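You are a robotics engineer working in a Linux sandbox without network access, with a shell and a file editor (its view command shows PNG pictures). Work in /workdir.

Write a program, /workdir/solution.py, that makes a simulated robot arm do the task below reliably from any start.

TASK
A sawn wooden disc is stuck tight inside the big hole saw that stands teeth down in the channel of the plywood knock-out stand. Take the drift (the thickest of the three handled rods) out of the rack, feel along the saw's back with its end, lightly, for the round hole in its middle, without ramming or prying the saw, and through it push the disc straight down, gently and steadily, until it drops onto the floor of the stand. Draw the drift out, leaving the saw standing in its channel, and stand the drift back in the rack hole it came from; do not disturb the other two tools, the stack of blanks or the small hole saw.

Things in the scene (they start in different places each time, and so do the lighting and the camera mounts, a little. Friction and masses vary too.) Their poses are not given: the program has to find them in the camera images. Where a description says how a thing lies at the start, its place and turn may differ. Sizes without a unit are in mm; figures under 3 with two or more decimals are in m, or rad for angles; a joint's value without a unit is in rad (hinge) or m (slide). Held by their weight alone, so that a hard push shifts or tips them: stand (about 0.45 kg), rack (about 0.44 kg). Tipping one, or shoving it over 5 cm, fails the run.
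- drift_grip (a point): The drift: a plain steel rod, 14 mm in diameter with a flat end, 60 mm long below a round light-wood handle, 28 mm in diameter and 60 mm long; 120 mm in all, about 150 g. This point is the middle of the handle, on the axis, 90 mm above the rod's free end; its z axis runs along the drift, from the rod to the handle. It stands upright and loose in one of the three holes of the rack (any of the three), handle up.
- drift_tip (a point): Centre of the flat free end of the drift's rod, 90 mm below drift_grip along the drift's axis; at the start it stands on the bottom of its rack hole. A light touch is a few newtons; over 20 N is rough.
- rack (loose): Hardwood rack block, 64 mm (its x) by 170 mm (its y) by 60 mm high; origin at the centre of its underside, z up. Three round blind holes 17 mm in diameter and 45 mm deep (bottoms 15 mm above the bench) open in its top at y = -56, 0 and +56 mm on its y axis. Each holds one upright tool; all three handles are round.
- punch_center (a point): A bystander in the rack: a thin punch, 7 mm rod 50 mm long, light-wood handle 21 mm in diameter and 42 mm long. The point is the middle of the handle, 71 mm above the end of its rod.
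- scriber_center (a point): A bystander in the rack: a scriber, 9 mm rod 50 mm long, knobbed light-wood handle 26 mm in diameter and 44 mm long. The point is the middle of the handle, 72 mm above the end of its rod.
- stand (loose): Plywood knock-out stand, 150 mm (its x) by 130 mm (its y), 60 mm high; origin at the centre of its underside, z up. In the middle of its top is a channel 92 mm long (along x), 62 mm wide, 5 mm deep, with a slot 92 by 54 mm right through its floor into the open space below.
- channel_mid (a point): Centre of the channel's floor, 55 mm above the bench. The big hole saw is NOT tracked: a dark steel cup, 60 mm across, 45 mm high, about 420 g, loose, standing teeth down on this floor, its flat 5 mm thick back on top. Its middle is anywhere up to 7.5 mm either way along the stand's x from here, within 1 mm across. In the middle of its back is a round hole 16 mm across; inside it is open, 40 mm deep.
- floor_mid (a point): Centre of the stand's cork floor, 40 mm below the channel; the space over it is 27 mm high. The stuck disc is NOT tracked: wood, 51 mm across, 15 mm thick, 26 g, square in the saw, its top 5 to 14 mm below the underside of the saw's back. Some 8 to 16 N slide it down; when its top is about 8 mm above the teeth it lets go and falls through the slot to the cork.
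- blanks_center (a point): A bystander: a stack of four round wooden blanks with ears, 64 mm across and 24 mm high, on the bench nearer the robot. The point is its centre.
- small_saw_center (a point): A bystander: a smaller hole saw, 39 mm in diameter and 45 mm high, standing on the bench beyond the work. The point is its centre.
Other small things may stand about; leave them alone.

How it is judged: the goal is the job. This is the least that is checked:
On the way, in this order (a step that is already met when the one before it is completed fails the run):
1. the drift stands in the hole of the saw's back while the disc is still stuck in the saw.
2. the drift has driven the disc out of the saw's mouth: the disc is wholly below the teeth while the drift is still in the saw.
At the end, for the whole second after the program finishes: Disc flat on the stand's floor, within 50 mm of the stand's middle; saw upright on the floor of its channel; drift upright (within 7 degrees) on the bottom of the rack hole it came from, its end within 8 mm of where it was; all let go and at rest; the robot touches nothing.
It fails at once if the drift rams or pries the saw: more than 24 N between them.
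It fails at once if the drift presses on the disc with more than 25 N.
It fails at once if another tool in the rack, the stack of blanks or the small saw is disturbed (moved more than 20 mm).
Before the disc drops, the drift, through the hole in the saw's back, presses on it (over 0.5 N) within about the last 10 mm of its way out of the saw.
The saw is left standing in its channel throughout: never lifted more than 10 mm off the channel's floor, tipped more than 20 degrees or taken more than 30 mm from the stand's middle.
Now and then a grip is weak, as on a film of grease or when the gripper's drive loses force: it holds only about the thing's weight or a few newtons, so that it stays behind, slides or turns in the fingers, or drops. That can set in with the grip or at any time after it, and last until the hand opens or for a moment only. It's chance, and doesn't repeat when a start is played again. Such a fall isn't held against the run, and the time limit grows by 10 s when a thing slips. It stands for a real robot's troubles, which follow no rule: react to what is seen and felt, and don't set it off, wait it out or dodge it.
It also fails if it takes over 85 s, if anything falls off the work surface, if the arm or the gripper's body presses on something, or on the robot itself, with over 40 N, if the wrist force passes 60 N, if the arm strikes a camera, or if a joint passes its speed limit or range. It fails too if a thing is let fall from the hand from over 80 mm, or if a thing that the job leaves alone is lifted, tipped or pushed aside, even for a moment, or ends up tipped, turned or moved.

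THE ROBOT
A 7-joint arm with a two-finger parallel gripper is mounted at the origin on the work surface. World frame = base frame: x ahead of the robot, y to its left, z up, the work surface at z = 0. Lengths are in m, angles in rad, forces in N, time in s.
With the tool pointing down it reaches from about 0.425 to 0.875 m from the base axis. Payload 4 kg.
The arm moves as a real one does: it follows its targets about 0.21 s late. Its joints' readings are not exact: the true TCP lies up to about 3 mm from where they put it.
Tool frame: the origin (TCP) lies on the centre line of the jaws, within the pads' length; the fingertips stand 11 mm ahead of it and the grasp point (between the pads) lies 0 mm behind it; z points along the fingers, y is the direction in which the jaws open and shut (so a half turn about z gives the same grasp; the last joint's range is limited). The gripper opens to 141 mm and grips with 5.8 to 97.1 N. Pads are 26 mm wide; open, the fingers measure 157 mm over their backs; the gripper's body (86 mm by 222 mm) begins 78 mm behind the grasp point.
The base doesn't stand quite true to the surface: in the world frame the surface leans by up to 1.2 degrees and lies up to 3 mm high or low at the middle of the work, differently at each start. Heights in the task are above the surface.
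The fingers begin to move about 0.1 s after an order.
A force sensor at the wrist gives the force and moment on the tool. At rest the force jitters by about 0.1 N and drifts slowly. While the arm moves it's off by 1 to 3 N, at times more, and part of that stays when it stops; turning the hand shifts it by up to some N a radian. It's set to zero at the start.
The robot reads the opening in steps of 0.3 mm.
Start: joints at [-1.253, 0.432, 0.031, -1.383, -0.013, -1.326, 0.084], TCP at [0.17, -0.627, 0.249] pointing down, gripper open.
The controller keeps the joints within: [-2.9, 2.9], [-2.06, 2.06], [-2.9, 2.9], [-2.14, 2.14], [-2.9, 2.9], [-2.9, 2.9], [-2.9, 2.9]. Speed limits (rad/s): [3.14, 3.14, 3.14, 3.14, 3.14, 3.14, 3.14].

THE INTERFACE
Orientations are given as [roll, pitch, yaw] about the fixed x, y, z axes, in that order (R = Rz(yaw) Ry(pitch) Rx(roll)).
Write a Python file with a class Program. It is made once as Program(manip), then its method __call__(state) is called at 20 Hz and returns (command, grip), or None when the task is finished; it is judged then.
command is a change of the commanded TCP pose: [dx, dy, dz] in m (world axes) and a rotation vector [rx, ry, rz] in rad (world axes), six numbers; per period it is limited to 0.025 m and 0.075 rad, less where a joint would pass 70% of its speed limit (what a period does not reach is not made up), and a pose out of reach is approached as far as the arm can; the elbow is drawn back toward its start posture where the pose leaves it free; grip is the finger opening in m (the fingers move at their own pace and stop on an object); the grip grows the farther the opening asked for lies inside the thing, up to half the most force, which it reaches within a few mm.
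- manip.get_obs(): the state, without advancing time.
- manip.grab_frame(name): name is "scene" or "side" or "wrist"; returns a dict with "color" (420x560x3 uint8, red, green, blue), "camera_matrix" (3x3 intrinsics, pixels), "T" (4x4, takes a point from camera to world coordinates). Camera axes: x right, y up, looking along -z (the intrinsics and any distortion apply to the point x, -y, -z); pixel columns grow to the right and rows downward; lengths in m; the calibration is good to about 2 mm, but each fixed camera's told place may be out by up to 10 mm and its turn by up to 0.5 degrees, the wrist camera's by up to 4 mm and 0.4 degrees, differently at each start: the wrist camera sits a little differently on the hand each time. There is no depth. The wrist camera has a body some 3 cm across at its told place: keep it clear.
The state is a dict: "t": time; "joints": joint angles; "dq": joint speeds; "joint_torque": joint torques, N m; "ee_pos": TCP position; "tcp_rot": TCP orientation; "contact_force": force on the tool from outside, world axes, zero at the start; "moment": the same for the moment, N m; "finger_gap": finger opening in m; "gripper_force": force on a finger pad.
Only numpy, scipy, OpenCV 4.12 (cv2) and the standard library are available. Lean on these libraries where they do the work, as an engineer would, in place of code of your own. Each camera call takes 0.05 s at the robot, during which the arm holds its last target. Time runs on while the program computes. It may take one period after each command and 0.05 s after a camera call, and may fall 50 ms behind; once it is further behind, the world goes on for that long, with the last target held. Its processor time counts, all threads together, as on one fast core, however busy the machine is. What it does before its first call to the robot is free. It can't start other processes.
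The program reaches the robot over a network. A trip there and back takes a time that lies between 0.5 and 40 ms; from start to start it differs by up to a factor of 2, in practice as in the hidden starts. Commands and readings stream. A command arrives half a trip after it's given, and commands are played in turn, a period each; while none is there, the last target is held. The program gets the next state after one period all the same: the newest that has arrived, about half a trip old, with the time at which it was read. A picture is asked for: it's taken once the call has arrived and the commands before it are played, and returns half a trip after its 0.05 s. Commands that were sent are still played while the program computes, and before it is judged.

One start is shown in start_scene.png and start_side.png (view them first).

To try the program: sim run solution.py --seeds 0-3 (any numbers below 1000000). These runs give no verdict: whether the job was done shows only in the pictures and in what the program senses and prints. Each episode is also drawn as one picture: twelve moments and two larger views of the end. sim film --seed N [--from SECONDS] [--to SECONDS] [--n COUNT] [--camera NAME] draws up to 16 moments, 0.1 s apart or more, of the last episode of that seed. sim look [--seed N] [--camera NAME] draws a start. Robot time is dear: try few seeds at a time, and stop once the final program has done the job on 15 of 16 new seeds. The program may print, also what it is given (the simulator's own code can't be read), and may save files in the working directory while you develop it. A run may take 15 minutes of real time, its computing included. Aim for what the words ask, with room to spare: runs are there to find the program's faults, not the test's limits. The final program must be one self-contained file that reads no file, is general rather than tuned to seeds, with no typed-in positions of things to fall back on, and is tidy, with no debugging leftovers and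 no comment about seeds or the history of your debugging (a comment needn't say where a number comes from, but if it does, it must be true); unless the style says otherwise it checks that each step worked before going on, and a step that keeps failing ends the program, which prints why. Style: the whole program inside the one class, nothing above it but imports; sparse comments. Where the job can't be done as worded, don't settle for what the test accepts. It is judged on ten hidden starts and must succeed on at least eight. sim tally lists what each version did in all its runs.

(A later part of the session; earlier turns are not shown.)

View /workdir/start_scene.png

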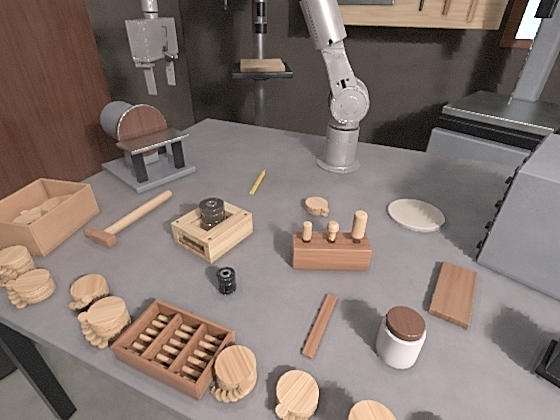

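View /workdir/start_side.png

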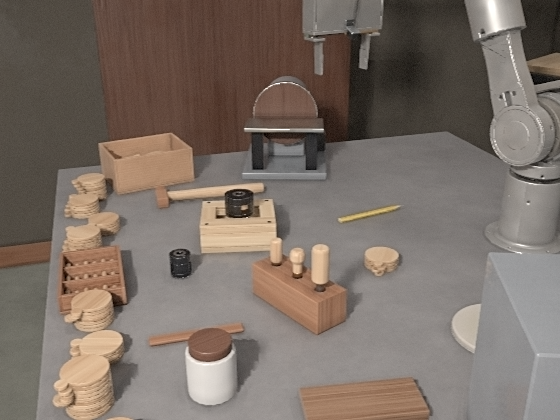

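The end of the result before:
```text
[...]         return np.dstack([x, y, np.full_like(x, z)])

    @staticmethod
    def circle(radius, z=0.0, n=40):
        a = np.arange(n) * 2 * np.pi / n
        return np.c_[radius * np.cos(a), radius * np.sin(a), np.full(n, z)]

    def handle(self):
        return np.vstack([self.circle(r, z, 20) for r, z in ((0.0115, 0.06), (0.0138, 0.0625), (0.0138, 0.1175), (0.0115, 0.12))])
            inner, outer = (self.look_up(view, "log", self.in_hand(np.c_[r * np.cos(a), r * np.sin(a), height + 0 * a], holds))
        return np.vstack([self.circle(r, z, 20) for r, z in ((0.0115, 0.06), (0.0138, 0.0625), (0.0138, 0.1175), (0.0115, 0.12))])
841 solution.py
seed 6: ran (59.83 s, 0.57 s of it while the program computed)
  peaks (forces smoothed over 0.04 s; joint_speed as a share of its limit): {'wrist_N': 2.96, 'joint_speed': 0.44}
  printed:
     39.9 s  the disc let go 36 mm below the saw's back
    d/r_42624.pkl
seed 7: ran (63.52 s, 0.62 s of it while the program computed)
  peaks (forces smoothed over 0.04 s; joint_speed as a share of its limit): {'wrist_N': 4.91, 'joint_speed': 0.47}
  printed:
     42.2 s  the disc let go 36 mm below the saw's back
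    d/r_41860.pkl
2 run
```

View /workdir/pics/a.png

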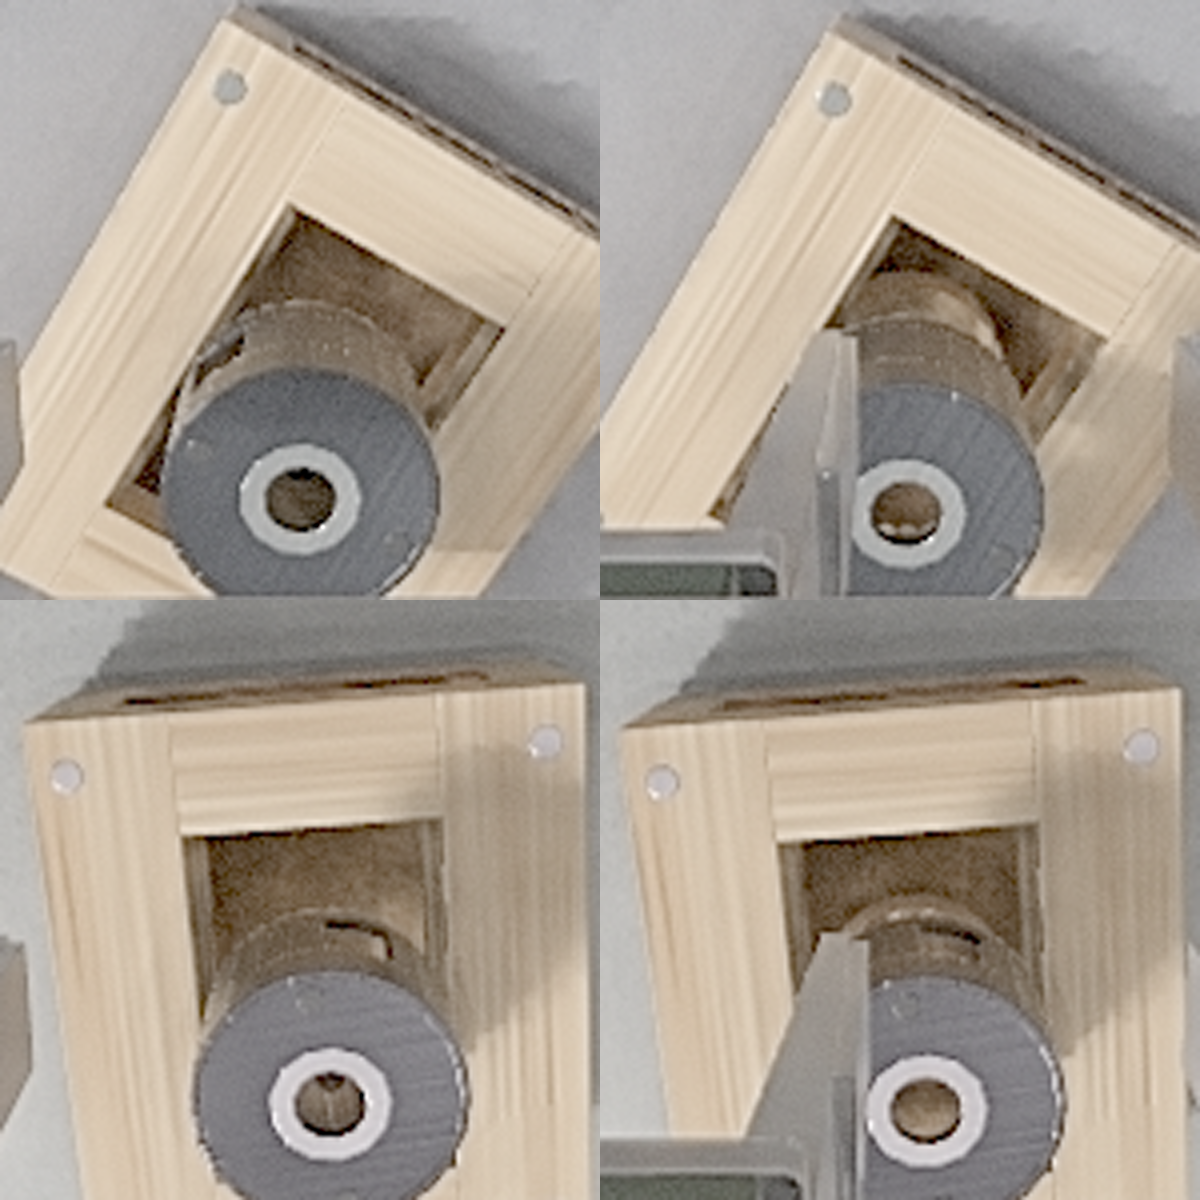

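```bash
cd /workdir && sed -n 1,430p solution.py
```

```bash
cd /workdir && sed -n 430,850p solution.py
```

```text
import cv2
import numpy as np
from scipy.optimize import least_squares
from scipy.spatial.transform import Rotation


class Program:
    """Knocks the disc out of the hole saw with the drift. Steps are generators of commands."""

    class Failed(Exception):
        pass

    class Slipped(Exception):
        pass

    class Dropped(Exception):
        pass

    DT = 0.05
    CREEP = 0.003  # m/s, when feeling
    LAG = 0.34  # s, from command to reading while creeping
    UP = np.array([0.0, 0.0, 1.0])
    FLAT = np.array([1.0, 1.0, 0.0])
    SURVEY = np.array([0.485, 0.0, 0.45])
    PLAN = np.array([[0.31, 0.82], [-0.44, 0.44]])
    WIDE, OPEN, AJAR, SHUT = 0.14, 0.056, 0.042, 0.02
    WEIGHT = 1.5
    GRIP_HEIGHT = 0.09
    CARRY_HEIGHT = 0.135
    RACK_DEPTH = 0.045
    RACK_HOLES = (-0.056, 0.0, 0.056)
    RACK_CORNERS = np.array([[x, y, z] for x in (-0.032, 0.032) for y in (-0.085, 0.085) for z in (0.0, 0.06)])
    # Rims of the held drift: radius, height over the tip, bearing from the camera, half arc, weight.
    ROD_END = (0.007, 0.0, 0, 80, 1.0)
    SHOULDER = (0.014, 0.062, 0, 70, 1.0)
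    CROWN = ((0.0115, 0.12, 0, 90, 0.5), (0.0138, 0.1175, 0, 70, 0.5), (0.0138, 0.1175, 180, 90, 0.7))

    def __init__(self, manip):
        self.manip = manip
        self.state = manip.get_obs()
        self.p, self.R = self.pose()
        self.grip = self.WIDE
        self.rack = np.zeros(6)  # x, y, z, yaw and two leans
        self.zero = np.zeros(3)
        self.mount = np.zeros(6)
        self.mouth, self.yaw = {}, {}
        self.misses = {"saw": 0, "rack": 0}
        self.hold = np.array([0.0, self.GRIP_HEIGHT, 0.0])  # drift in the jaws: tool x, grip height, tilt
        self.holding = False
        self.pressed_to = 0.0
        self.disc_out = False
        self.steps = self.job()

    def __call__(self, state):
        self.state = state
        try:
            if self.holding and state["finger_gap"] < 0.024:
                self.holding = False
                return self.steps.throw(self.Dropped())
            return next(self.steps)
        except StopIteration:
            return None
        except self.Failed as why:
            print(f"Stopped at {state['t']:.1f} s: {why}")
            return None

    def report(self, text):
        print(f"{self.state['t']:5.1f} s  {text}")

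    # The job

    def job(self):
        yield from self.survey()
        prepare = self.take_standing(self.home(), self.yaw["rack"])
        for _ in range(7):
            try:
                yield from prepare
                if not self.disc_out:
                    yield from self.enter("saw")
                    yield from self.push_disc()
                if self.holding:
                    yield from self.enter("rack")
                    yield from self.stand_in_rack()
                self.report("done: the disc is out and the drift is back in its hole")
                return
            except self.Slipped:
                self.report("the grip on the drift is not sound")
                prepare = self.regrip()
            except self.Dropped:
                self.report("the drift is out of the hand")
                prepare = self.retrieve()
        raise self.Failed("the drift keeps slipping")

    def survey(self):
        self.overview = yield from self.look_over_bench()
        scene = self.snap("scene")
        centre, yaw = self.spot_rack(self.overview, scene, self.spot_saw(self.overview))
        self.grip = self.WIDE
        yield self.step()
        self.p, self.R = self.pose()

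        # A quarter turn and a shift between views locate the rack and the wrist camera's mount together.
        quarter = np.copysign(np.pi / 2, self.bearing(centre) - yaw)
        views = []
        for heading, ahead in ((yaw, 0.0), (yaw + quarter, -0.04), (yaw + quarter, 0.04)):
            yield from self.look_from(centre + self.down(heading).apply([ahead, 0, -0.18]), heading)
            views.append(self.snap())
        p, R = self.pose()
        eye = np.linalg.inv(self.remount(np.eye(4), np.r_[p, R.as_rotvec()])) @ views[-1]["T"]
        twist = np.r_[np.cross(self.UP, eye[:3, 3]) @ eye[:3, :3], eye[2, :3]]
        x, quality = self.fit(
            views, lambda x: (x[7:] + x[6] * twist, [(self.on_rack(self.RACK_CORNERS, x), "chroma", 10)]),
            np.r_[centre, yaw, np.zeros(9)], [0.02, 0.02, 0.008, 0.1, 0.01, 0.01, 0.02] + [0.002] * 3 + [0.004] * 3,
            (14, 6, 3, 3))
        if quality < 0.55:
            raise self.Failed("the rack's outline does not fit the pictures")
        self.rack, self.mount = x[:6], x[7:] + x[6] * twist
        self.eye = self.remount(eye, self.mount)
        for view in views + [self.overview]:
            view["T"] = self.remount(view["T"], self.mount)
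        self.scene_error, _ = self.fit(
            [scene], lambda e: (e, [(self.on_rack(self.RACK_CORNERS, self.rack), "chroma", 10)]),
            np.zeros(6), [0.005] * 6, (10, 5, 3))

        tips = [self.on_rack([0, y, 0.015], self.rack) for y in self.RACK_HOLES]
        scores = [0.5 * self.tallness(scene, tip) + sum(self.breadth(v, tip) for v in views + [self.overview])
                  for tip in tips]
        self.hole = np.array([0, self.RACK_HOLES[int(np.argmax(scores))], 0.06])
        saw = self.spot_saw(self.overview)
        self.mouth = {"rack": self.on_rack(self.hole, self.rack), "saw": saw}
        # At the saw the tool's x axis lies across the arm, so that the base joint alone does the sliding.
        self.yaw = {"rack": self.rack[3] + quarter, "saw": self.bearing(saw) + quarter}

    def take_standing(self, tip, yaw):
        self.grip = self.OPEN
        yield from self.move(tip + 0.155 * self.UP, self.down(yaw))
        yield from self.move(tip + (self.GRIP_HEIGHT + 0.008) * self.UP, speed=0.1)
        errors = []
        while not self.anchor(errors):
            yield self.step(-(0.011 if len(errors) < 24 else 0.0008) * self.DT * self.UP)
        yield from self.close_on(tip, yaw)

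    def close_on(self, tip, yaw):
        for _ in range(3):
            # Arrive from below: the arm strays sideways as its joints reverse, and must not do so on lifting.
            goal = tip + self.GRIP_HEIGHT * self.UP
            yield from self.move(goal - 0.006 * self.UP, self.down(yaw), 0.1)
            yield from self.move(goal, speed=0.1)
            yield from self.wait(0.4)
            forces = []
            for _ in range(6):
                yield self.step()
                forces.append(self.state["contact_force"])
            self.zero = np.median(forces, axis=0) - self.WEIGHT * self.UP
            yield from self.squeeze()
            if self.gripping():
                break
            self.grip = self.AJAR
            yield from self.wait(0.5)
        else:
            raise self.Failed("the fingers do not close firmly on a handle as thick as the drift's")
        self.holding = True
        self.grasp_view = self.last_view = self.snap()
        p, R = self.pose()
        x, _, height = R.inv().apply(tip - p)
        self.hold = np.array([x, height, 0.0])
        if not self.inside():
            holds = self.combine(x + np.arange(-0.01, 0.0101, 0.0004), [height], [0.0])
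            self.hold = holds[self.rim_contrast(self.grasp_view, holds, [self.SHOULDER, *self.CROWN]).argmax()]
        self.offsets = self.hold[0] + np.linspace(-0.0024, 0.0024, 25)
        self.votes = -0.3 * np.linspace(-1, 1, 25) ** 2

    def squeeze(self):
        self.grip = self.SHUT
        for _ in range(24):
            yield self.step()
            if self.gripping():
                break
        yield from self.wait(0.1)

    def gripping(self):
        return 0.0262 < self.state["finger_gap"] < 0.031 and self.state["gripper_force"] > 25

    def lift(self):
        if self.inside():
            yield from self.move(self.p + 0.004 * self.UP, speed=0.01)
            yield from self.move(self.p + 0.016 * self.UP, speed=0.1)
            yield from self.wait(0.15)
            self.check_grip(self.snap())
        rise = self.rack[2] + self.CARRY_HEIGHT - self.tip_target()[2]
        if rise > 0.005:
            yield from self.move(self.p + rise * self.UP, speed=0.12)
            yield from self.wait(0.15)
            self.check_grip(self.snap())

    def enter(self, place):
        """Carry the drift to the saw's or the rack's hole and feel its end into it."""
        if self.inside() == place:
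            return
        yield from self.lift()
        yield from (self.sight_saw() if place == "saw" else self.sight_rack())
        mouth, yaw = self.mouth[place], self.yaw[place]
        along, across = self.down(yaw).apply(np.eye(3)[:2])
        lead_in, clear_depth = (0.004, 0.008) if place == "saw" else (0.0, 0.005)
        passes = ((lead_in, 0.0), (0.005, 0.0007), (0.005, -0.0007), (0.005, 0.002), (0.005, -0.002))
        for back, aside in passes[self.misses[place]:]:
            start = mouth - back * along + aside * across
            if not (yield from self.touch_down(start, yaw, clear_depth)):
                return
            if abs(self.tip()[2] - mouth[2]) < 0.008:
                mouth[2] = self.tip()[2]
            if (yield from self.slide_in(start + (back + 0.0035) * along)):
                return
            self.report(f"no hole felt in the {place}")
            self.misses[place] += 1
            # In a weak grip the drift turns instead of sliding; going back sets it upright for a new grip.
            doubt = self.misses[place] == 1
            if doubt and (yield from self.slide_in(start - (0.003 if place == "rack" else 0.0) * along)):
                return
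            yield from self.back_off()
            if doubt:
                raise self.Slipped
        raise self.Failed(f"the hole in the {place} cannot be felt")

    def back_off(self):
        yield from self.move(self.p + 0.022 * self.UP, speed=0.1)
        yield from self.wait(0.2)
        self.check_grip(self.snap())

    def sight_saw(self):
        def bright_ring(centre):
            return centre + self.circle(0.0129), "grey", 10

        def back(centre):
            return [bright_ring(centre)] + [(centre + self.circle(r), "rgb", 15) for r in (0.0078, 0.03)]

        guess, yaw = self.mouth["saw"], self.yaw["saw"]
        over = guess * self.FLAT + (self.rack[2] + self.CARRY_HEIGHT + self.hold[1]) * self.UP
        for shift in (0.0, 0.015):
            yield from self.look_from(over + shift * self.UP, yaw)
            view = self.snap()
            if shift:
                guess = self.spot_saw(view)
            centre, _ = self.fit([view], lambda c: (None, [bright_ring(c)]), guess, [0.02, 0.02, 0.0003], (7, 4))
            centre, quality = self.fit([view], lambda c: (None, back(c)), centre, [0.02, 0.02, 0.005], (2, 2))
            if quality > 0.5:
                self.mouth["saw"] = centre
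                self.check_grip(view)
                return
        raise self.Failed("the hole in the saw's back cannot be seen")

    def sight_rack(self):
        over = self.mouth["rack"] * self.FLAT + (self.rack[2] + self.CARRY_HEIGHT) * self.UP
        yield from self.move_tip(over, self.yaw["rack"])
        yield from self.wait(0.5)
        view = self.snap()
        x, quality = self.fit(
            [view], lambda x: (None, [(self.on_rack(self.RACK_CORNERS, x), "chroma", 10),
                                      (self.on_rack(self.hole + self.circle(0.0085), x), "dark", 0.2)]),
            self.rack, [0.005, 0.005, 0.001, 0.05, 0.0001, 0.0001], (6, 3, 2))
        if quality < 0.2:
            raise self.Failed("the rack is no longer where it was")
        self.rack, self.mouth["rack"] = x, self.on_rack(self.hole, x)
        self.check_grip(view)

    def touch_down(self, point, yaw, beyond):
        """Lower the drift's end onto point. False if it meets nothing down to `beyond` below."""
        above = point + 0.018 * self.UP
        if np.linalg.norm((above - self.tip_target())[:2]) > 0.002:
            yield from self.move_tip(point * self.FLAT + max(above[2], self.tip_target()[2]) * self.UP, yaw, 0.12)
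        yield from self.move_tip(above, yaw, 0.12)
        forces, errors, anchored = [], [], False
        while self.tip()[2] > point[2] - beyond:
            forces.append(self.state["contact_force"])
            if len(forces) > 10:
                self.zero = np.median(forces[-11:-4], axis=0)
                if min(forces[-1][2], forces[-2][2] + 0.4) > self.zero[2] + 1.0:
                    yield self.step(self.CREEP * self.LAG * self.UP)
                    yield self.step()
                    if self.force()[2] > 1.0:
                        return True
                    yield self.step(-self.CREEP * self.LAG * self.UP)
            anchored = anchored or self.anchor(errors)
            speed = 0.012 if self.tip_target()[2] > point[2] + 0.004 else self.CREEP if anchored else 0.0008
            yield self.step(self.towards(point) - speed * self.DT * self.UP)
        return False

    def slide_in(self, end):
        """Slide towards `end` under a light load. True once the drift has sunk into the hole."""
        surface, last, resting = self.tip()[2], 3.0, 0
        for _ in range(160):
            load = self.force()[2]
            sunk = surface - self.tip()[2]
            if sunk > 0.003:
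                return load < 1.5
            if load < 0.8:
                yield self.step(-self.CREEP * self.DT * self.UP)
            else:
                slide = self.towards(end)
                resting += np.linalg.norm(slide) < 1e-5
                if resting > 12:
                    break
                yield self.step(slide + (1e-4 * (load - last) + 5e-6 * (load - 3.0)) * self.UP)
            last = max(load, 0.8)
        return False

    def push_disc(self):
        loads = []
        while True:
            depth, load = self.mouth["saw"][2] - self.tip()[2], self.force()[2]
            loads.append(load)
            if load > max(1.5, 0.4 * np.median(loads[-60:])):
                self.pressed_to = depth
            elif depth > max(0.04, self.pressed_to + 0.003):
                break
            if load > 8 and depth < 0.006:
                yield from self.back_off()
                raise self.Slipped
            if load > 19 or depth > 0.052 or len(loads) > 400:
                yield from self.move(self.p + 0.008 * self.UP, speed=0.1)
                self.check_grip(self.snap())
                raise self.Failed("the disc does not give way")
            if len(loads) % 18 == 0:
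                self.check_grip(self.snap())
            yield self.step(self.give() - np.interp(load, [12, 18], [0.007, 0.002]) * self.DT * self.UP)
        yield from self.wait(0.3)
        self.check_grip(self.snap())
        if self.pressed_to < 0.027:
            raise self.Failed("the disc was not felt on its way out of the saw")
        self.disc_out = True
        self.report(f"the disc let go {1000 * self.pressed_to:.0f} mm below the saw's back")

    def sink(self, bottom):
        """Lower the drift in a hole until it is borne, which is expected with its end at height `bottom`."""
        while self.tip()[2] > bottom - 0.012:
            gap = self.tip_target()[2] - bottom
            if self.force()[2] > (1.2 if gap < 0.004 else 2.2):
                yield self.step(0.0015 * self.UP)
                return
            yield self.step(self.give() - (0.02 if gap > 0.005 else 0.005) * self.DT * self.UP)

    def stand_in_rack(self):
        yield from self.sink(self.home()[2])
        if self.tip()[2] > self.mouth["rack"][2] - 0.012:
            yield from self.back_off()
            raise self.Slipped
        yield from self.release(self.OPEN)
        yield from self.move(self.p * self.FLAT + (self.home()[2] + 0.19) * self.UP, speed=0.15)
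        yield from self.wait(0.4)
        if self.tallness(self.snap("scene"), self.home()) < 0.4:
            raise self.Dropped

    def release(self, opening):
        self.holding, self.grip = False, opening
        yield from self.wait(0.5)

    # Recovery

    def regrip(self):
        """Put the drift's weight on whatever is nearest, open the fingers and take hold afresh."""
        place = self.inside()
        if place == "rack":
            yield from self.sink(self.home()[2])
            tip = self.home()
        elif place == "saw":
            mouth = self.mouth["saw"]
            yield from self.sink(mouth[2] - (0.06 if self.disc_out else max(self.pressed_to, 0.01)))
            tip = mouth * self.FLAT + self.tip()[2] * self.UP
        else:
            place = self.nearest()
            tip = self.mouth[place] + self.down(self.yaw[place]).apply([0, 0.019, 0])
            if not (yield from self.touch_down(tip, self.yaw[place], 0.02)):
                raise self.Failed("the drift's end meets nothing to stand on")
            tip = self.tip() * self.FLAT + tip[2] * self.UP
        yield from self.release(self.AJAR)
        yield from self.close_on(tip, self.yaw[place])

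    def retrieve(self):
        self.grip = self.OPEN
        place = self.nearest()
        yaw, tip = self.yaw[place], None
        over_hole = np.linalg.norm((self.tip() - self.mouth[place])[:2]) < 0.015
        yield from self.move(self.p * self.FLAT + 0.26 * self.UP)
        if over_hole:
            tip = self.spot_standing((yield from self.look_twice(self.mouth[place], yaw)), self.mouth[place])
        if tip is None:
            tip, yaw = yield from self.search_bench()
        if np.linalg.norm(tip - self.home()) > 0.008:
            yield from self.take_standing(tip, yaw)
        elif not self.disc_out:
            yield from self.take_standing(self.home(), self.yaw["rack"])

    def search_bench(self):
        """Find the drift and, if it has fallen over, stand it up. Returns its tip and a yaw to take it at."""
        overview = yield from self.look_over_bench()
        self.grip = self.OPEN
        spot = self.spot_newcomer(overview)
        if spot is None:
            if self.tallness(self.snap("scene"), self.home()) < 0.4:
                raise self.Failed("the drift is nowhere to be seen")
            return self.home(), self.yaw["rack"]
        yaw = self.bearing(spot)
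        views = yield from self.look_twice(spot, yaw)
        tip = self.spot_standing(views, spot)
        if tip is None:
            spot, yaw = yield from self.stand_up(*self.spot_lying(views, spot), self.relief(overview))
            tip = self.spot_standing((yield from self.look_twice(spot, yaw)), spot)
        if tip is None:
            raise self.Failed("the drift does not stay standing")
        return tip, yaw

    def look_twice(self, spot, yaw):
        views = []
        for side in (-0.04, 0.04):
            yield from self.look_from(spot * self.FLAT + self.down(yaw).apply([0, side, -0.26]), yaw)
            views.append(self.snap())
        return views

    def stand_up(self, middle, heading, pitch, relief):
        """Take a lying drift with the hand aslant, swing it upright and stand it on the bench."""
        sign = 1 if np.cos(heading - self.bearing(middle)) > 0 else -1
        yaw = heading + (sign < 0) * np.pi
        for lean in np.radians([40, 32, 25, 18, 12]):
            point = middle * self.FLAT + (self.rack[2] + 0.011 * np.cos(lean) + 0.013 * np.sin(lean)) * self.UP
            if self.has_room(point, self.down(yaw, -sign * lean), relief):
                break
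        else:
            raise self.Failed("the drift lies where the hand cannot get at it")
        tilt = sign * (np.pi / 2 - pitch - lean)
        spot, end_yaw = self.standing_room(point, self.down(yaw, -sign * lean), tilt, relief)
```

```text
        spot, end_yaw = self.standing_room(point, self.down(yaw, -sign * lean), tilt, relief)

        self.grip, self.hold = self.AJAR, np.array([0.0, 0.0, -sign * lean])
        yield from self.touch_down(point, yaw, 0.008)
        yield from self.move(self.p + 0.002 * self.UP)
        yield from self.squeeze()
        if not self.gripping():
            raise self.Dropped
        self.holding, self.hold = True, np.array([0.0, self.GRIP_HEIGHT, tilt])
        yield from self.move(self.p + 0.2 * self.UP, speed=0.2)
        yield from self.move_tip(spot + 0.13 * self.UP, end_yaw)
        if not (yield from self.touch_down(spot, end_yaw, 0.015)):
            raise self.Failed("the drift's end meets nothing to stand on")
        yield from self.release(self.OPEN)
        yield from self.move(self.p + 0.13 * self.UP, speed=0.2)
        return spot, end_yaw

    def standing_room(self, point, R, tilt, relief):
        """A clear place near point, and a yaw across the arm, at which the tilted hand can stand the drift."""
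        plan = self.plan(self.rack[2])[::7, ::7]
        spots = plan[cv2.dilate(relief, np.ones((21, 21)))[::7, ::7] < self.rack[2]]
        options = [(spot, self.bearing(spot) + turn) for spot in spots if 0.5 < np.linalg.norm(spot) < 0.74
                   for turn in (-2.0, -1.57, -1.1, 1.1, 1.57, 2.0)]
        turns = (Rotation.from_euler("yxz", [[tilt, np.pi, yaw] for _, yaw in options]) * R.inv()).magnitude()
        for i in np.argsort([np.linalg.norm(spot - point) for spot, _ in options] + 0.15 * turns):
            spot, yaw = options[i]
            if self.has_room(spot + self.GRIP_HEIGHT * self.UP, self.down(yaw, tilt), relief):
                return spot, yaw
        raise self.Failed("there is no room to stand the drift up")

    def has_room(self, p, R, relief):
        """Whether the arm can reach this pose with fingers, body, camera and wrist clear of the relief."""
        wrist, shoulder = p + R.apply([0, 0, -0.351]), 0.243 * self.UP
        if not 0.475 < np.linalg.norm(wrist - shoulder) < 0.92:
            return False
        hand = p + R.apply(np.vstack([
            self.combine([-0.013, 0.013], [-0.03, -0.021, 0.021, 0.03], [0.011, -0.015, -0.04]),
            self.combine(np.linspace(-0.043, 0.043, 5), np.linspace(-0.111, 0.111, 12), [-0.076, -0.11, -0.15]),
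            self.combine([0.06, 0.105], [-0.04, 0.0], [-0.165, -0.2]),
            self.combine([-0.06, 0.06], [-0.06, 0.06], [-0.27, -0.35, -0.41])]))
        cells = np.round((hand[:, :2] - self.PLAN[:, 0]) / 0.003).astype(int)
        i, j = np.clip(cells, 0, np.array(relief.shape) - 1).T
        return (hand[:, 2] > relief[i, j]).all()

    # Where things are

    def pose(self):
        return np.array(self.state["ee_pos"]), Rotation.from_euler("xyz", self.state["tcp_rot"])

    def force(self):
        return self.state["contact_force"] - self.zero

    def tip_offset(self):
        return self.in_hand(np.zeros((1, 3)), self.hold[None])[0, 0]

    def tip(self):
        p, R = self.pose()
        return p + R.apply(self.tip_offset())

    def tip_target(self):
        return self.p + self.R.apply(self.tip_offset())

    def home(self):
        return self.on_rack(self.hole - self.RACK_DEPTH * self.UP, self.rack)

    def nearest(self):
        return min(self.mouth, key=lambda place: np.linalg.norm((self.tip() - self.mouth[place])[:2]))

    def inside(self):
        place = self.nearest()
        offset = self.tip() - self.mouth[place]
        return place if np.linalg.norm(offset[:2]) < 0.008 and offset[2] < -0.001 else None

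    @staticmethod
    def on_rack(points, rack):
        return rack[:3] + Rotation.from_euler("zxy", rack[3:6]).apply(points)

    @staticmethod
    def bearing(point):
        return np.arctan2(point[1], point[0])

    @staticmethod
    def down(yaw, tilt=0.0):
        return Rotation.from_euler("yxz", [tilt, np.pi, yaw])

    # Motion

    def step(self, shift=(0.0, 0.0, 0.0)):
        self.p = self.p + shift
        return np.r_[shift, 0, 0, 0], self.grip

    def wait(self, seconds):
        for _ in range(round(seconds / self.DT)):
            yield self.step()

    def move(self, p, R=None, speed=0.25):
        shift = p - self.p
        turn = np.zeros(3) if R is None else (R * self.R.inv()).as_rotvec()
        seconds = max(0.4 + np.linalg.norm(shift) / speed, 1.45 * np.linalg.norm(turn))
        u = np.linspace(0, 1, round(seconds / self.DT) + 1)
        for share in np.diff(u ** 3 * (10 - 15 * u + 6 * u * u)):
            self.p, self.R = self.p + share * shift, Rotation.from_rotvec(share * turn) * self.R
            yield share * np.r_[shift, turn], self.grip

    def move_tip(self, point, yaw, speed=0.25):
        R = self.down(yaw, self.hold[2])
        yield from self.move(point - R.apply(self.tip_offset()), R, speed)

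    def look_over_bench(self):
        self.grip = self.SHUT
        yield from self.move(self.SURVEY, self.down(0), 0.28)
        yield from self.wait(0.4)
        return self.snap()

    def look_from(self, point, yaw):
        """Bring the wrist camera, not the TCP, about over point."""
        p = point + self.down(yaw).apply([-0.06, 0.015, 0])
        p[:2] *= max(1.0, 0.405 / np.linalg.norm(p[:2]))
        yield from self.move(p, self.down(yaw))
        yield from self.wait(0.6)

    def anchor(self, errors):
        """Call each period of a slow descent: once the arm has stopped swaying, align the target with it."""
        errors.append((self.tip() - self.tip_target())[:2])
        if len(errors) < 24 or (np.ptp(errors[-12:], axis=0).max() > 0.0005 and len(errors) < 80):
            return False
        self.p[:2] += np.mean(errors[-12:], axis=0)
        return True

    def towards(self, point):
        shift = (point - self.tip_target()) * self.FLAT
        return shift * min(1.0, self.CREEP * self.DT / (np.linalg.norm(shift) + 1e-9))

    def give(self):
        """A small step that eases any side load."""
        side = self.force() * self.FLAT
        return 2e-5 * side * max(0.0, 1 - 0.7 / (np.linalg.norm(side) + 1e-9))

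    # Watching the drift in the jaws

    def check_grip(self, view):
        """Raise Slipped if the drift has moved in the jaws or the fingers have lost force; else refine the hold."""
        rims = [self.SHOULDER, *self.CROWN]
        rod_seen = not self.inside()
        if rod_seen:
            rims.append(self.ROD_END)
        holds = self.combine([self.hold[0]], self.hold[1] + np.arange(-0.026, 0.0361, 0.001),
                             np.radians(np.arange(-10, 10.1, 1.0) if rod_seen else [0.0]))
        known = sum(self.grain(v, self.hold[None])[0] for v in (self.grasp_view, self.last_view))
        score = self.rim_contrast(view, holds, rims) + 0.9 * self.grain(view, holds) @ known - 3 * abs(holds[:, 2])
        far = (abs(holds[:, 1] - self.hold[1]) > 0.0035) | (abs(holds[:, 2]) > 0.04)
        moved = score[far].max() > score[~far].max() + 0.1
        if moved:
            self.hold = holds[score.argmax()]
        if moved or not self.gripping():
            raise self.Slipped
        self.last_view = view
        if rod_seen:
            holds = self.combine(self.offsets, [self.hold[1]], [0.0])
            self.votes += self.rim_contrast(view, holds, [self.SHOULDER, self.ROD_END])
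            self.hold = holds[self.votes.argmax()]

    @staticmethod
    def in_hand(points, holds):
        """Points of the drift in the tool frame, for each hold."""
        x, height, tilt = holds.T[..., None]
        along = points[:, 2] - height
        return np.stack([x + points[:, 0] * np.cos(tilt) + along * np.sin(tilt), points[:, 1] + 0 * along,
                         points[:, 0] * np.sin(tilt) - along * np.cos(tilt)], axis=-1)

    def rim_contrast(self, view, holds, rims):
        view, total = dict(view, T=self.eye), 0.0
        for radius, height, bearing, arc, weight in rims:
            a = np.radians(bearing + np.linspace(-arc, arc, 13)) + self.bearing(self.eye[:3, 3])
            inner, outer = (self.look_up(view, "log", self.in_hand(np.c_[r * np.cos(a), r * np.sin(a), height + 0 * a], holds))
                            for r in (radius - 0.0006, radius + 0.0006))
            total = total + weight * self.contrast(inner, outer)
        return total

    def grain(self, view, holds):
        face = np.vstack([self.circle(r, 0.12, int(4000 * r)) for r in np.arange(0.002, 0.0141, 0.0015)])
        pattern = self.look_up(dict(view, T=self.eye), "grain", self.in_hand(face, holds))
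        pattern -= pattern.mean(axis=1, keepdims=True)
        return pattern / (np.linalg.norm(pattern, axis=1, keepdims=True) + 1e-6)

    # Finding things in pictures

    def spot_saw(self, view):
        plan = self.plan(self.rack[2] + 0.1)
        r = np.hypot(*np.mgrid[-20:21, -20:21]) * 0.003
        wood = self.look_up(view, "wood", plan)
        score = self.mean_over(wood, (r > 0.036) & (r < 0.052)) - self.mean_over(wood, (r > 0.011) & (r < 0.027))
        if score.max() < 0.6:
            raise self.Failed("no saw in a stand is in sight")
        return plan.reshape(-1, 3)[score.argmax()]

    def spot_rack(self, view, scene, saw):
        wood, dark, high_wood, high_dark = (self.look_up(view, layer, self.plan(z))
                                            for z in (0.06, 0.1) for layer in ("wood", "dark"))
        solid = self.look_up(scene, "wood", self.plan(0.055))
        apart = np.linalg.norm((self.plan(0.0) - saw)[..., :2], axis=-1) > 0.11
        dx, dy = np.mgrid[-38:39, -38:39] * 0.003
        found = []
        for yaw in np.radians(np.arange(-90, 90, 5)):
            u, v = abs(dx * np.cos(yaw) + dy * np.sin(yaw)), abs(dy * np.cos(yaw) - dx * np.sin(yaw))
            top = (u < 0.03) & (v < 0.083)
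            around = (u < 0.05) & (v < 0.103) & ((u > 0.034) | (v > 0.087))
            handles = np.hypot(u, abs(v - 0.028) - 0.028) < 0.008
            lighter = self.mean_over(dark, top & (u > 0.018)) - self.mean_over(high_dark, handles)
            score = apart * (self.mean_over(2 * wood + 0.5 * solid, top) - self.mean_over(wood, around)
                             + self.mean_over(high_wood, handles) + np.clip(lighter, -0.4, 0.4))
            found.append((score.max(), score.argmax(), yaw))
        score, cell, yaw = max(found)
        if score < 2.9:
            raise self.Failed("no rack is in sight")
        return self.plan(0.0).reshape(-1, 3)[cell], yaw

    def spot_newcomer(self, view):
        """Where there is wood now that the first overview did not show, or None."""
        plan = self.plan(0.05)
        before = cv2.dilate(self.look_up(self.overview, "wood", plan), np.ones((3, 3)))
        score = self.mean_over(np.maximum(self.look_up(view, "wood", plan) - before, 0), np.ones((11, 11)))
        return plan.reshape(-1, 3)[score.argmax()] if score.max() > 0.2 else None

    def spot_standing(self, views, spot):
        """The tip of a drift that stands upright near spot, or None."""
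        shifts = self.combine(np.arange(-0.04, 0.041, 0.002), np.arange(-0.04, 0.041, 0.002), [0.0])
        found = []
        for band in np.linspace(-0.003, 0.103, 21).reshape(7, 3):
            tips = np.vstack([spot * self.FLAT + shifts + (self.rack[2] + z) * self.UP for z in band])
            score = np.min([self.roundness(view, tips) for view in views], axis=0)
            x, quality = self.fit(views, lambda x: (None, [(x[:3] + self.handle() * [x[3], x[3], 1], "rgb", 12)]),
                                  np.r_[tips[score.argmax()], 0.95], [0.003, 0.003, 0.006, 0.04], (3, 2, 2))
            found.append((quality + score.max(), x[:3]))
        merit, tip = max(found, key=lambda pair: pair[0])
        if abs(tip[2] - self.rack[2]) < 0.008:
            tip[2] = self.rack[2]
        return tip if merit > 1.05 else None

    def spot_lying(self, views, spot):
        """The middle of a lying drift's handle, and the heading and pitch from its tip to there."""
        steps = np.arange(-0.03, 0.031, 0.003)
        x, y, heading = self.combine(spot[0] + steps, spot[1] + steps, np.radians(np.arange(0, 360, 8))).T[..., None]

        def seen(layer, along, across):
            u, v = self.combine(along, across).T
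            c, s = np.cos(heading), np.sin(heading)
            points = np.stack([x + u * c - v * s, y + u * s + v * c, np.full_like(u * c, self.rack[2] + 0.014)], axis=-1)
            return self.look_up(views[0], layer, points)

        handle, rod = np.linspace(-0.026, 0.026, 4), np.linspace(-0.085, -0.04, 4)
        score = (seen("wood", handle, [-0.01, 0.01]).mean(axis=1) - seen("wood", handle, [-0.019, 0.019]).mean(axis=1)
                 + self.contrast(seen("log", rod, [-0.004, 0.004]), seen("log", rod, [-0.011, 0.011])))
        i = score.argmax()

        def model(q):
            R = Rotation.from_euler("yz", [np.pi / 2 - q[4], q[3]])
            parts = (self.handle(), np.vstack([self.circle(0.007, z, 12) for z in (0.0, 0.06)]))
            handle, rod = (q[:3] + R.apply(part - self.GRIP_HEIGHT * self.UP) for part in parts)
            return None, [(handle, "chroma", 10), (rod, "rgb", 12)]

        q, quality = self.fit(views, model, [x[i, 0], y[i, 0], self.rack[2] + 0.015, heading[i, 0], 0.06],
                              [0.005, 0.005, 0.005, 0.1, 0.03], (4, 3, 2))
        if quality < 0.35 or q[2] > self.rack[2] + 0.03:
            raise self.Failed("the drift neither stands upright nor lies flat on the bench")
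        return q[:3], q[3], q[4]

    def relief(self, overview):
        """Over the plan, a height that clears everything but the drift."""
        plan = self.plan(0.03)
        taken = True
        for view in (self.overview, overview):
            grey = self.look_up(view, "grey", plan)
            taken = taken & ((self.look_up(view, "wood", plan) > 0.5) | ((grey > 0) & (grey < 0.5 * np.median(grey))))
        height = np.where(taken, 0.066, -0.01).astype(np.float32)
        tall = [(self.mouth["saw"], 0.04)] + [(self.on_rack([0, y, 0], self.rack), 0.022)
                                              for y in self.RACK_HOLES if y != self.hole[1]]
        for centre, radius in tall:
            height[np.linalg.norm((plan - centre)[..., :2], axis=-1) < radius] = 0.115
        return cv2.dilate(height, np.ones((3, 3))) + np.float32(self.rack[2])

    def tallness(self, scene, tip):
        """How much wood the scene camera sees where only the drift's handle reaches."""
        scene = dict(scene, T=self.remount(scene["T"], self.scene_error))
        return self.look_up(scene, "wood", tip + np.vstack([self.circle(0.008, z, 8) for z in (0.108, 0.114)])).mean()

    def breadth(self, view, tip):
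        inner, outer = (self.look_up(view, "dark", tip + self.circle(r, 0.118)) for r in (0.0105, 0.015))
        return np.clip(outer - inner, -0.3, 0.3).mean()

    def roundness(self, view, tips):
        inner, outer = (tips[:, None] + self.circle(r, 0.118, 16) for r in (0.0105, 0.0155))
        return (self.contrast(self.look_up(view, "log", inner), self.look_up(view, "log", outer))
                * self.look_up(view, "wood", inner).mean(axis=1) ** 2)

    def fit(self, views, model, start, spread, reaches):
        """Fit model(x) = (camera error, [(convex body, layer, least edge strength)]) to image edges.

        Returns x and the share of the outlines that lies on an edge."""
        start, spread = np.array(start, float), np.array(spread, float)
        u = np.zeros(len(start))

        def misfit(u):
            error, parts = model(start + u * spread)
            return np.concatenate([
                ((self.project(view, weights @ parts[i][0], error) - found) * normal).sum(axis=1)
                for view, i, weights, normal, found in edges])

        def cost(u):
            r = misfit(u) / max(0.4, reach / 5)
            return np.r_[np.sign(r) * np.sqrt(np.log1p(r * r)), u]

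        for reach in reaches:
            error, parts = model(start + u * spread)
            edges, count = [], 0
            for view in views:
                for i, (body, layer, least) in enumerate(parts):
                    weights, normal, found, strength = self.trace(view, error, body, layer, reach)
                    keep = strength > least
                    edges.append((view, i, weights[keep], normal[keep], found[keep]))
                    count += len(keep)
            u = least_squares(cost, u, method="lm", max_nfev=8 * len(u), xtol=1e-3, ftol=1e-3).x
        return start + u * spread, (abs(misfit(u)) < 0.8).sum() / count

    def trace(self, view, error, body, layer, reach):
        """Edges beside a convex body's outline: vertex weights, normals, pixels found and strengths."""
        uv = self.project(view, body, error)
        a = cv2.convexHull(uv.astype(np.float32), returnPoints=False)[:, 0]
        b = np.roll(a, -1)
        length = np.linalg.norm(uv[b] - uv[a], axis=1) + 1e-9
        ends = np.cumsum(length)
        s = np.linspace(0, ends[-1], int(np.clip(ends[-1] / 2, 24, 140)), endpoint=False)
        k, rows = np.searchsorted(ends, s, side="right"), np.arange(len(s))
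        weights = np.zeros((len(s), len(body)))
        weights[rows, a[k]] = (ends[k] - s) / length[k]
        weights[rows, b[k]] = 1 - weights[rows, a[k]]
        at, along = self.project(view, weights @ body, error), (uv[b] - uv[a])[k] / length[k, None]
        normal = np.c_[along[:, 1], -along[:, 0]]

        steps = np.arange(-reach - 1, reach + 1.01, 0.25)
        line = at[:, None] + steps[:, None] * normal[:, None]
        profile = sum(self.sample(view[layer], line + d * along[:, None]) for d in (-1, 0, 1)) / 3
        drop = profile[:, :-8] - profile[:, 8:]
        if drop.ndim == 3:
            drop = np.linalg.norm(drop, axis=2)
        peak, strength = drop.argmax(axis=1), drop.max(axis=1)
        mass = np.maximum(drop - 0.6 * strength[:, None], 0) * (abs(np.arange(drop.shape[1]) - peak[:, None]) <= 6) + 1e-9
        found = at + normal * (mass @ steps[4:-4] / mass.sum(axis=1))[:, None]
        strength[(peak == 0) | (peak == drop.shape[1] - 1) | (at[:, 1] > view["last_row"]) | (at.min(axis=1) < 3)] = 0
        return weights, normal, found, strength

    # Pictures and shapes

    def snap(self, name="wrist"):
        view = dict(self.manip.grab_frame(name), last_row=280 if name == "wrist" else 416)
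        if name == "wrist":
            view["T"] = self.remount(view["T"], self.mount)
        rgb = view["color"].astype(np.float32)
        bench = self.sample(rgb, self.project(view, self.plan(0.0)[::4, ::4])).reshape(-1, 3)
        bench = bench[bench.min(axis=1) > 20]
        rgb /= np.median(bench / bench.mean(axis=1, keepdims=True), axis=0)
        red, green, blue = cv2.split(rgb)
        grey, log = (red + green + blue) / 3, cv2.log(rgb + 10)
        detail = cv2.GaussianBlur(log[..., 1], (0, 0), 0.7) - cv2.GaussianBlur(log[..., 1], (0, 0), 2)
        return dict(view, rgb=rgb, grey=grey, log=log, dark=-log[..., 2], chroma=red - blue, grain=np.tanh(50 * detail),
                    wood=np.clip((red - blue) / (red + blue + 10) / 0.06 - 1, 0, 1))

    @staticmethod
    def remount(T, error):
        """Camera pose T corrected by a shift and a turn in the camera's own axes."""
        D = np.eye(4)
        D[:3, :3], D[:3, 3] = Rotation.from_rotvec(error[3:]).as_matrix(), error[:3]
        return T @ D

    def project(self, view, points, error=None):
        K, T = view["camera_matrix"], view["T"] if error is None else self.remount(view["T"], error)
        c = (points - T[:3, 3]) @ (T[:3, :3] * [1, -1, -1])
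        return c[..., :2] / c[..., 2:] * [K[0, 0], K[1, 1]] + K[:2, 2]

    @staticmethod
    def sample(image, uv):
        values = cv2.remap(image, uv.reshape(-1, uv.shape[-2], 2).astype(np.float32), None, cv2.INTER_LINEAR)
        return values.reshape(uv.shape[:-1] + image.shape[2:])

    def look_up(self, view, layer, points):
        return self.sample(view[layer], self.project(view, points))

    @staticmethod
    def contrast(a, b):
        step = np.linalg.norm(a - b, axis=-1)
        return (step / (step + 0.25)).mean(axis=-1)

    @staticmethod
    def mean_over(image, mask):
        return cv2.filter2D(image, -1, (mask / mask.sum()).astype(np.float32))

    @staticmethod
    def combine(*axes):
        return np.stack(np.meshgrid(*axes, indexing="ij"), axis=-1).reshape(-1, len(axes))

    def plan(self, z):
        """A 3 mm grid over the bench in front of the robot, at height z."""
        x, y = np.meshgrid(*(np.arange(*span, 0.003) for span in self.PLAN), indexing="ij")
        return np.dstack([x, y, np.full_like(x, z)])

    @staticmethod
    def circle(radius, z=0.0, n=40):
        a = np.arange(n) * 2 * np.pi / n
        return np.c_[radius * np.cos(a), radius * np.sin(a), np.full(n, z)]

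    def handle(self):
        return np.vstack([self.circle(r, z, 20) for r, z in ((0.0115, 0.06), (0.0138, 0.0625), (0.0138, 0.1175), (0.0115, 0.12))])
```

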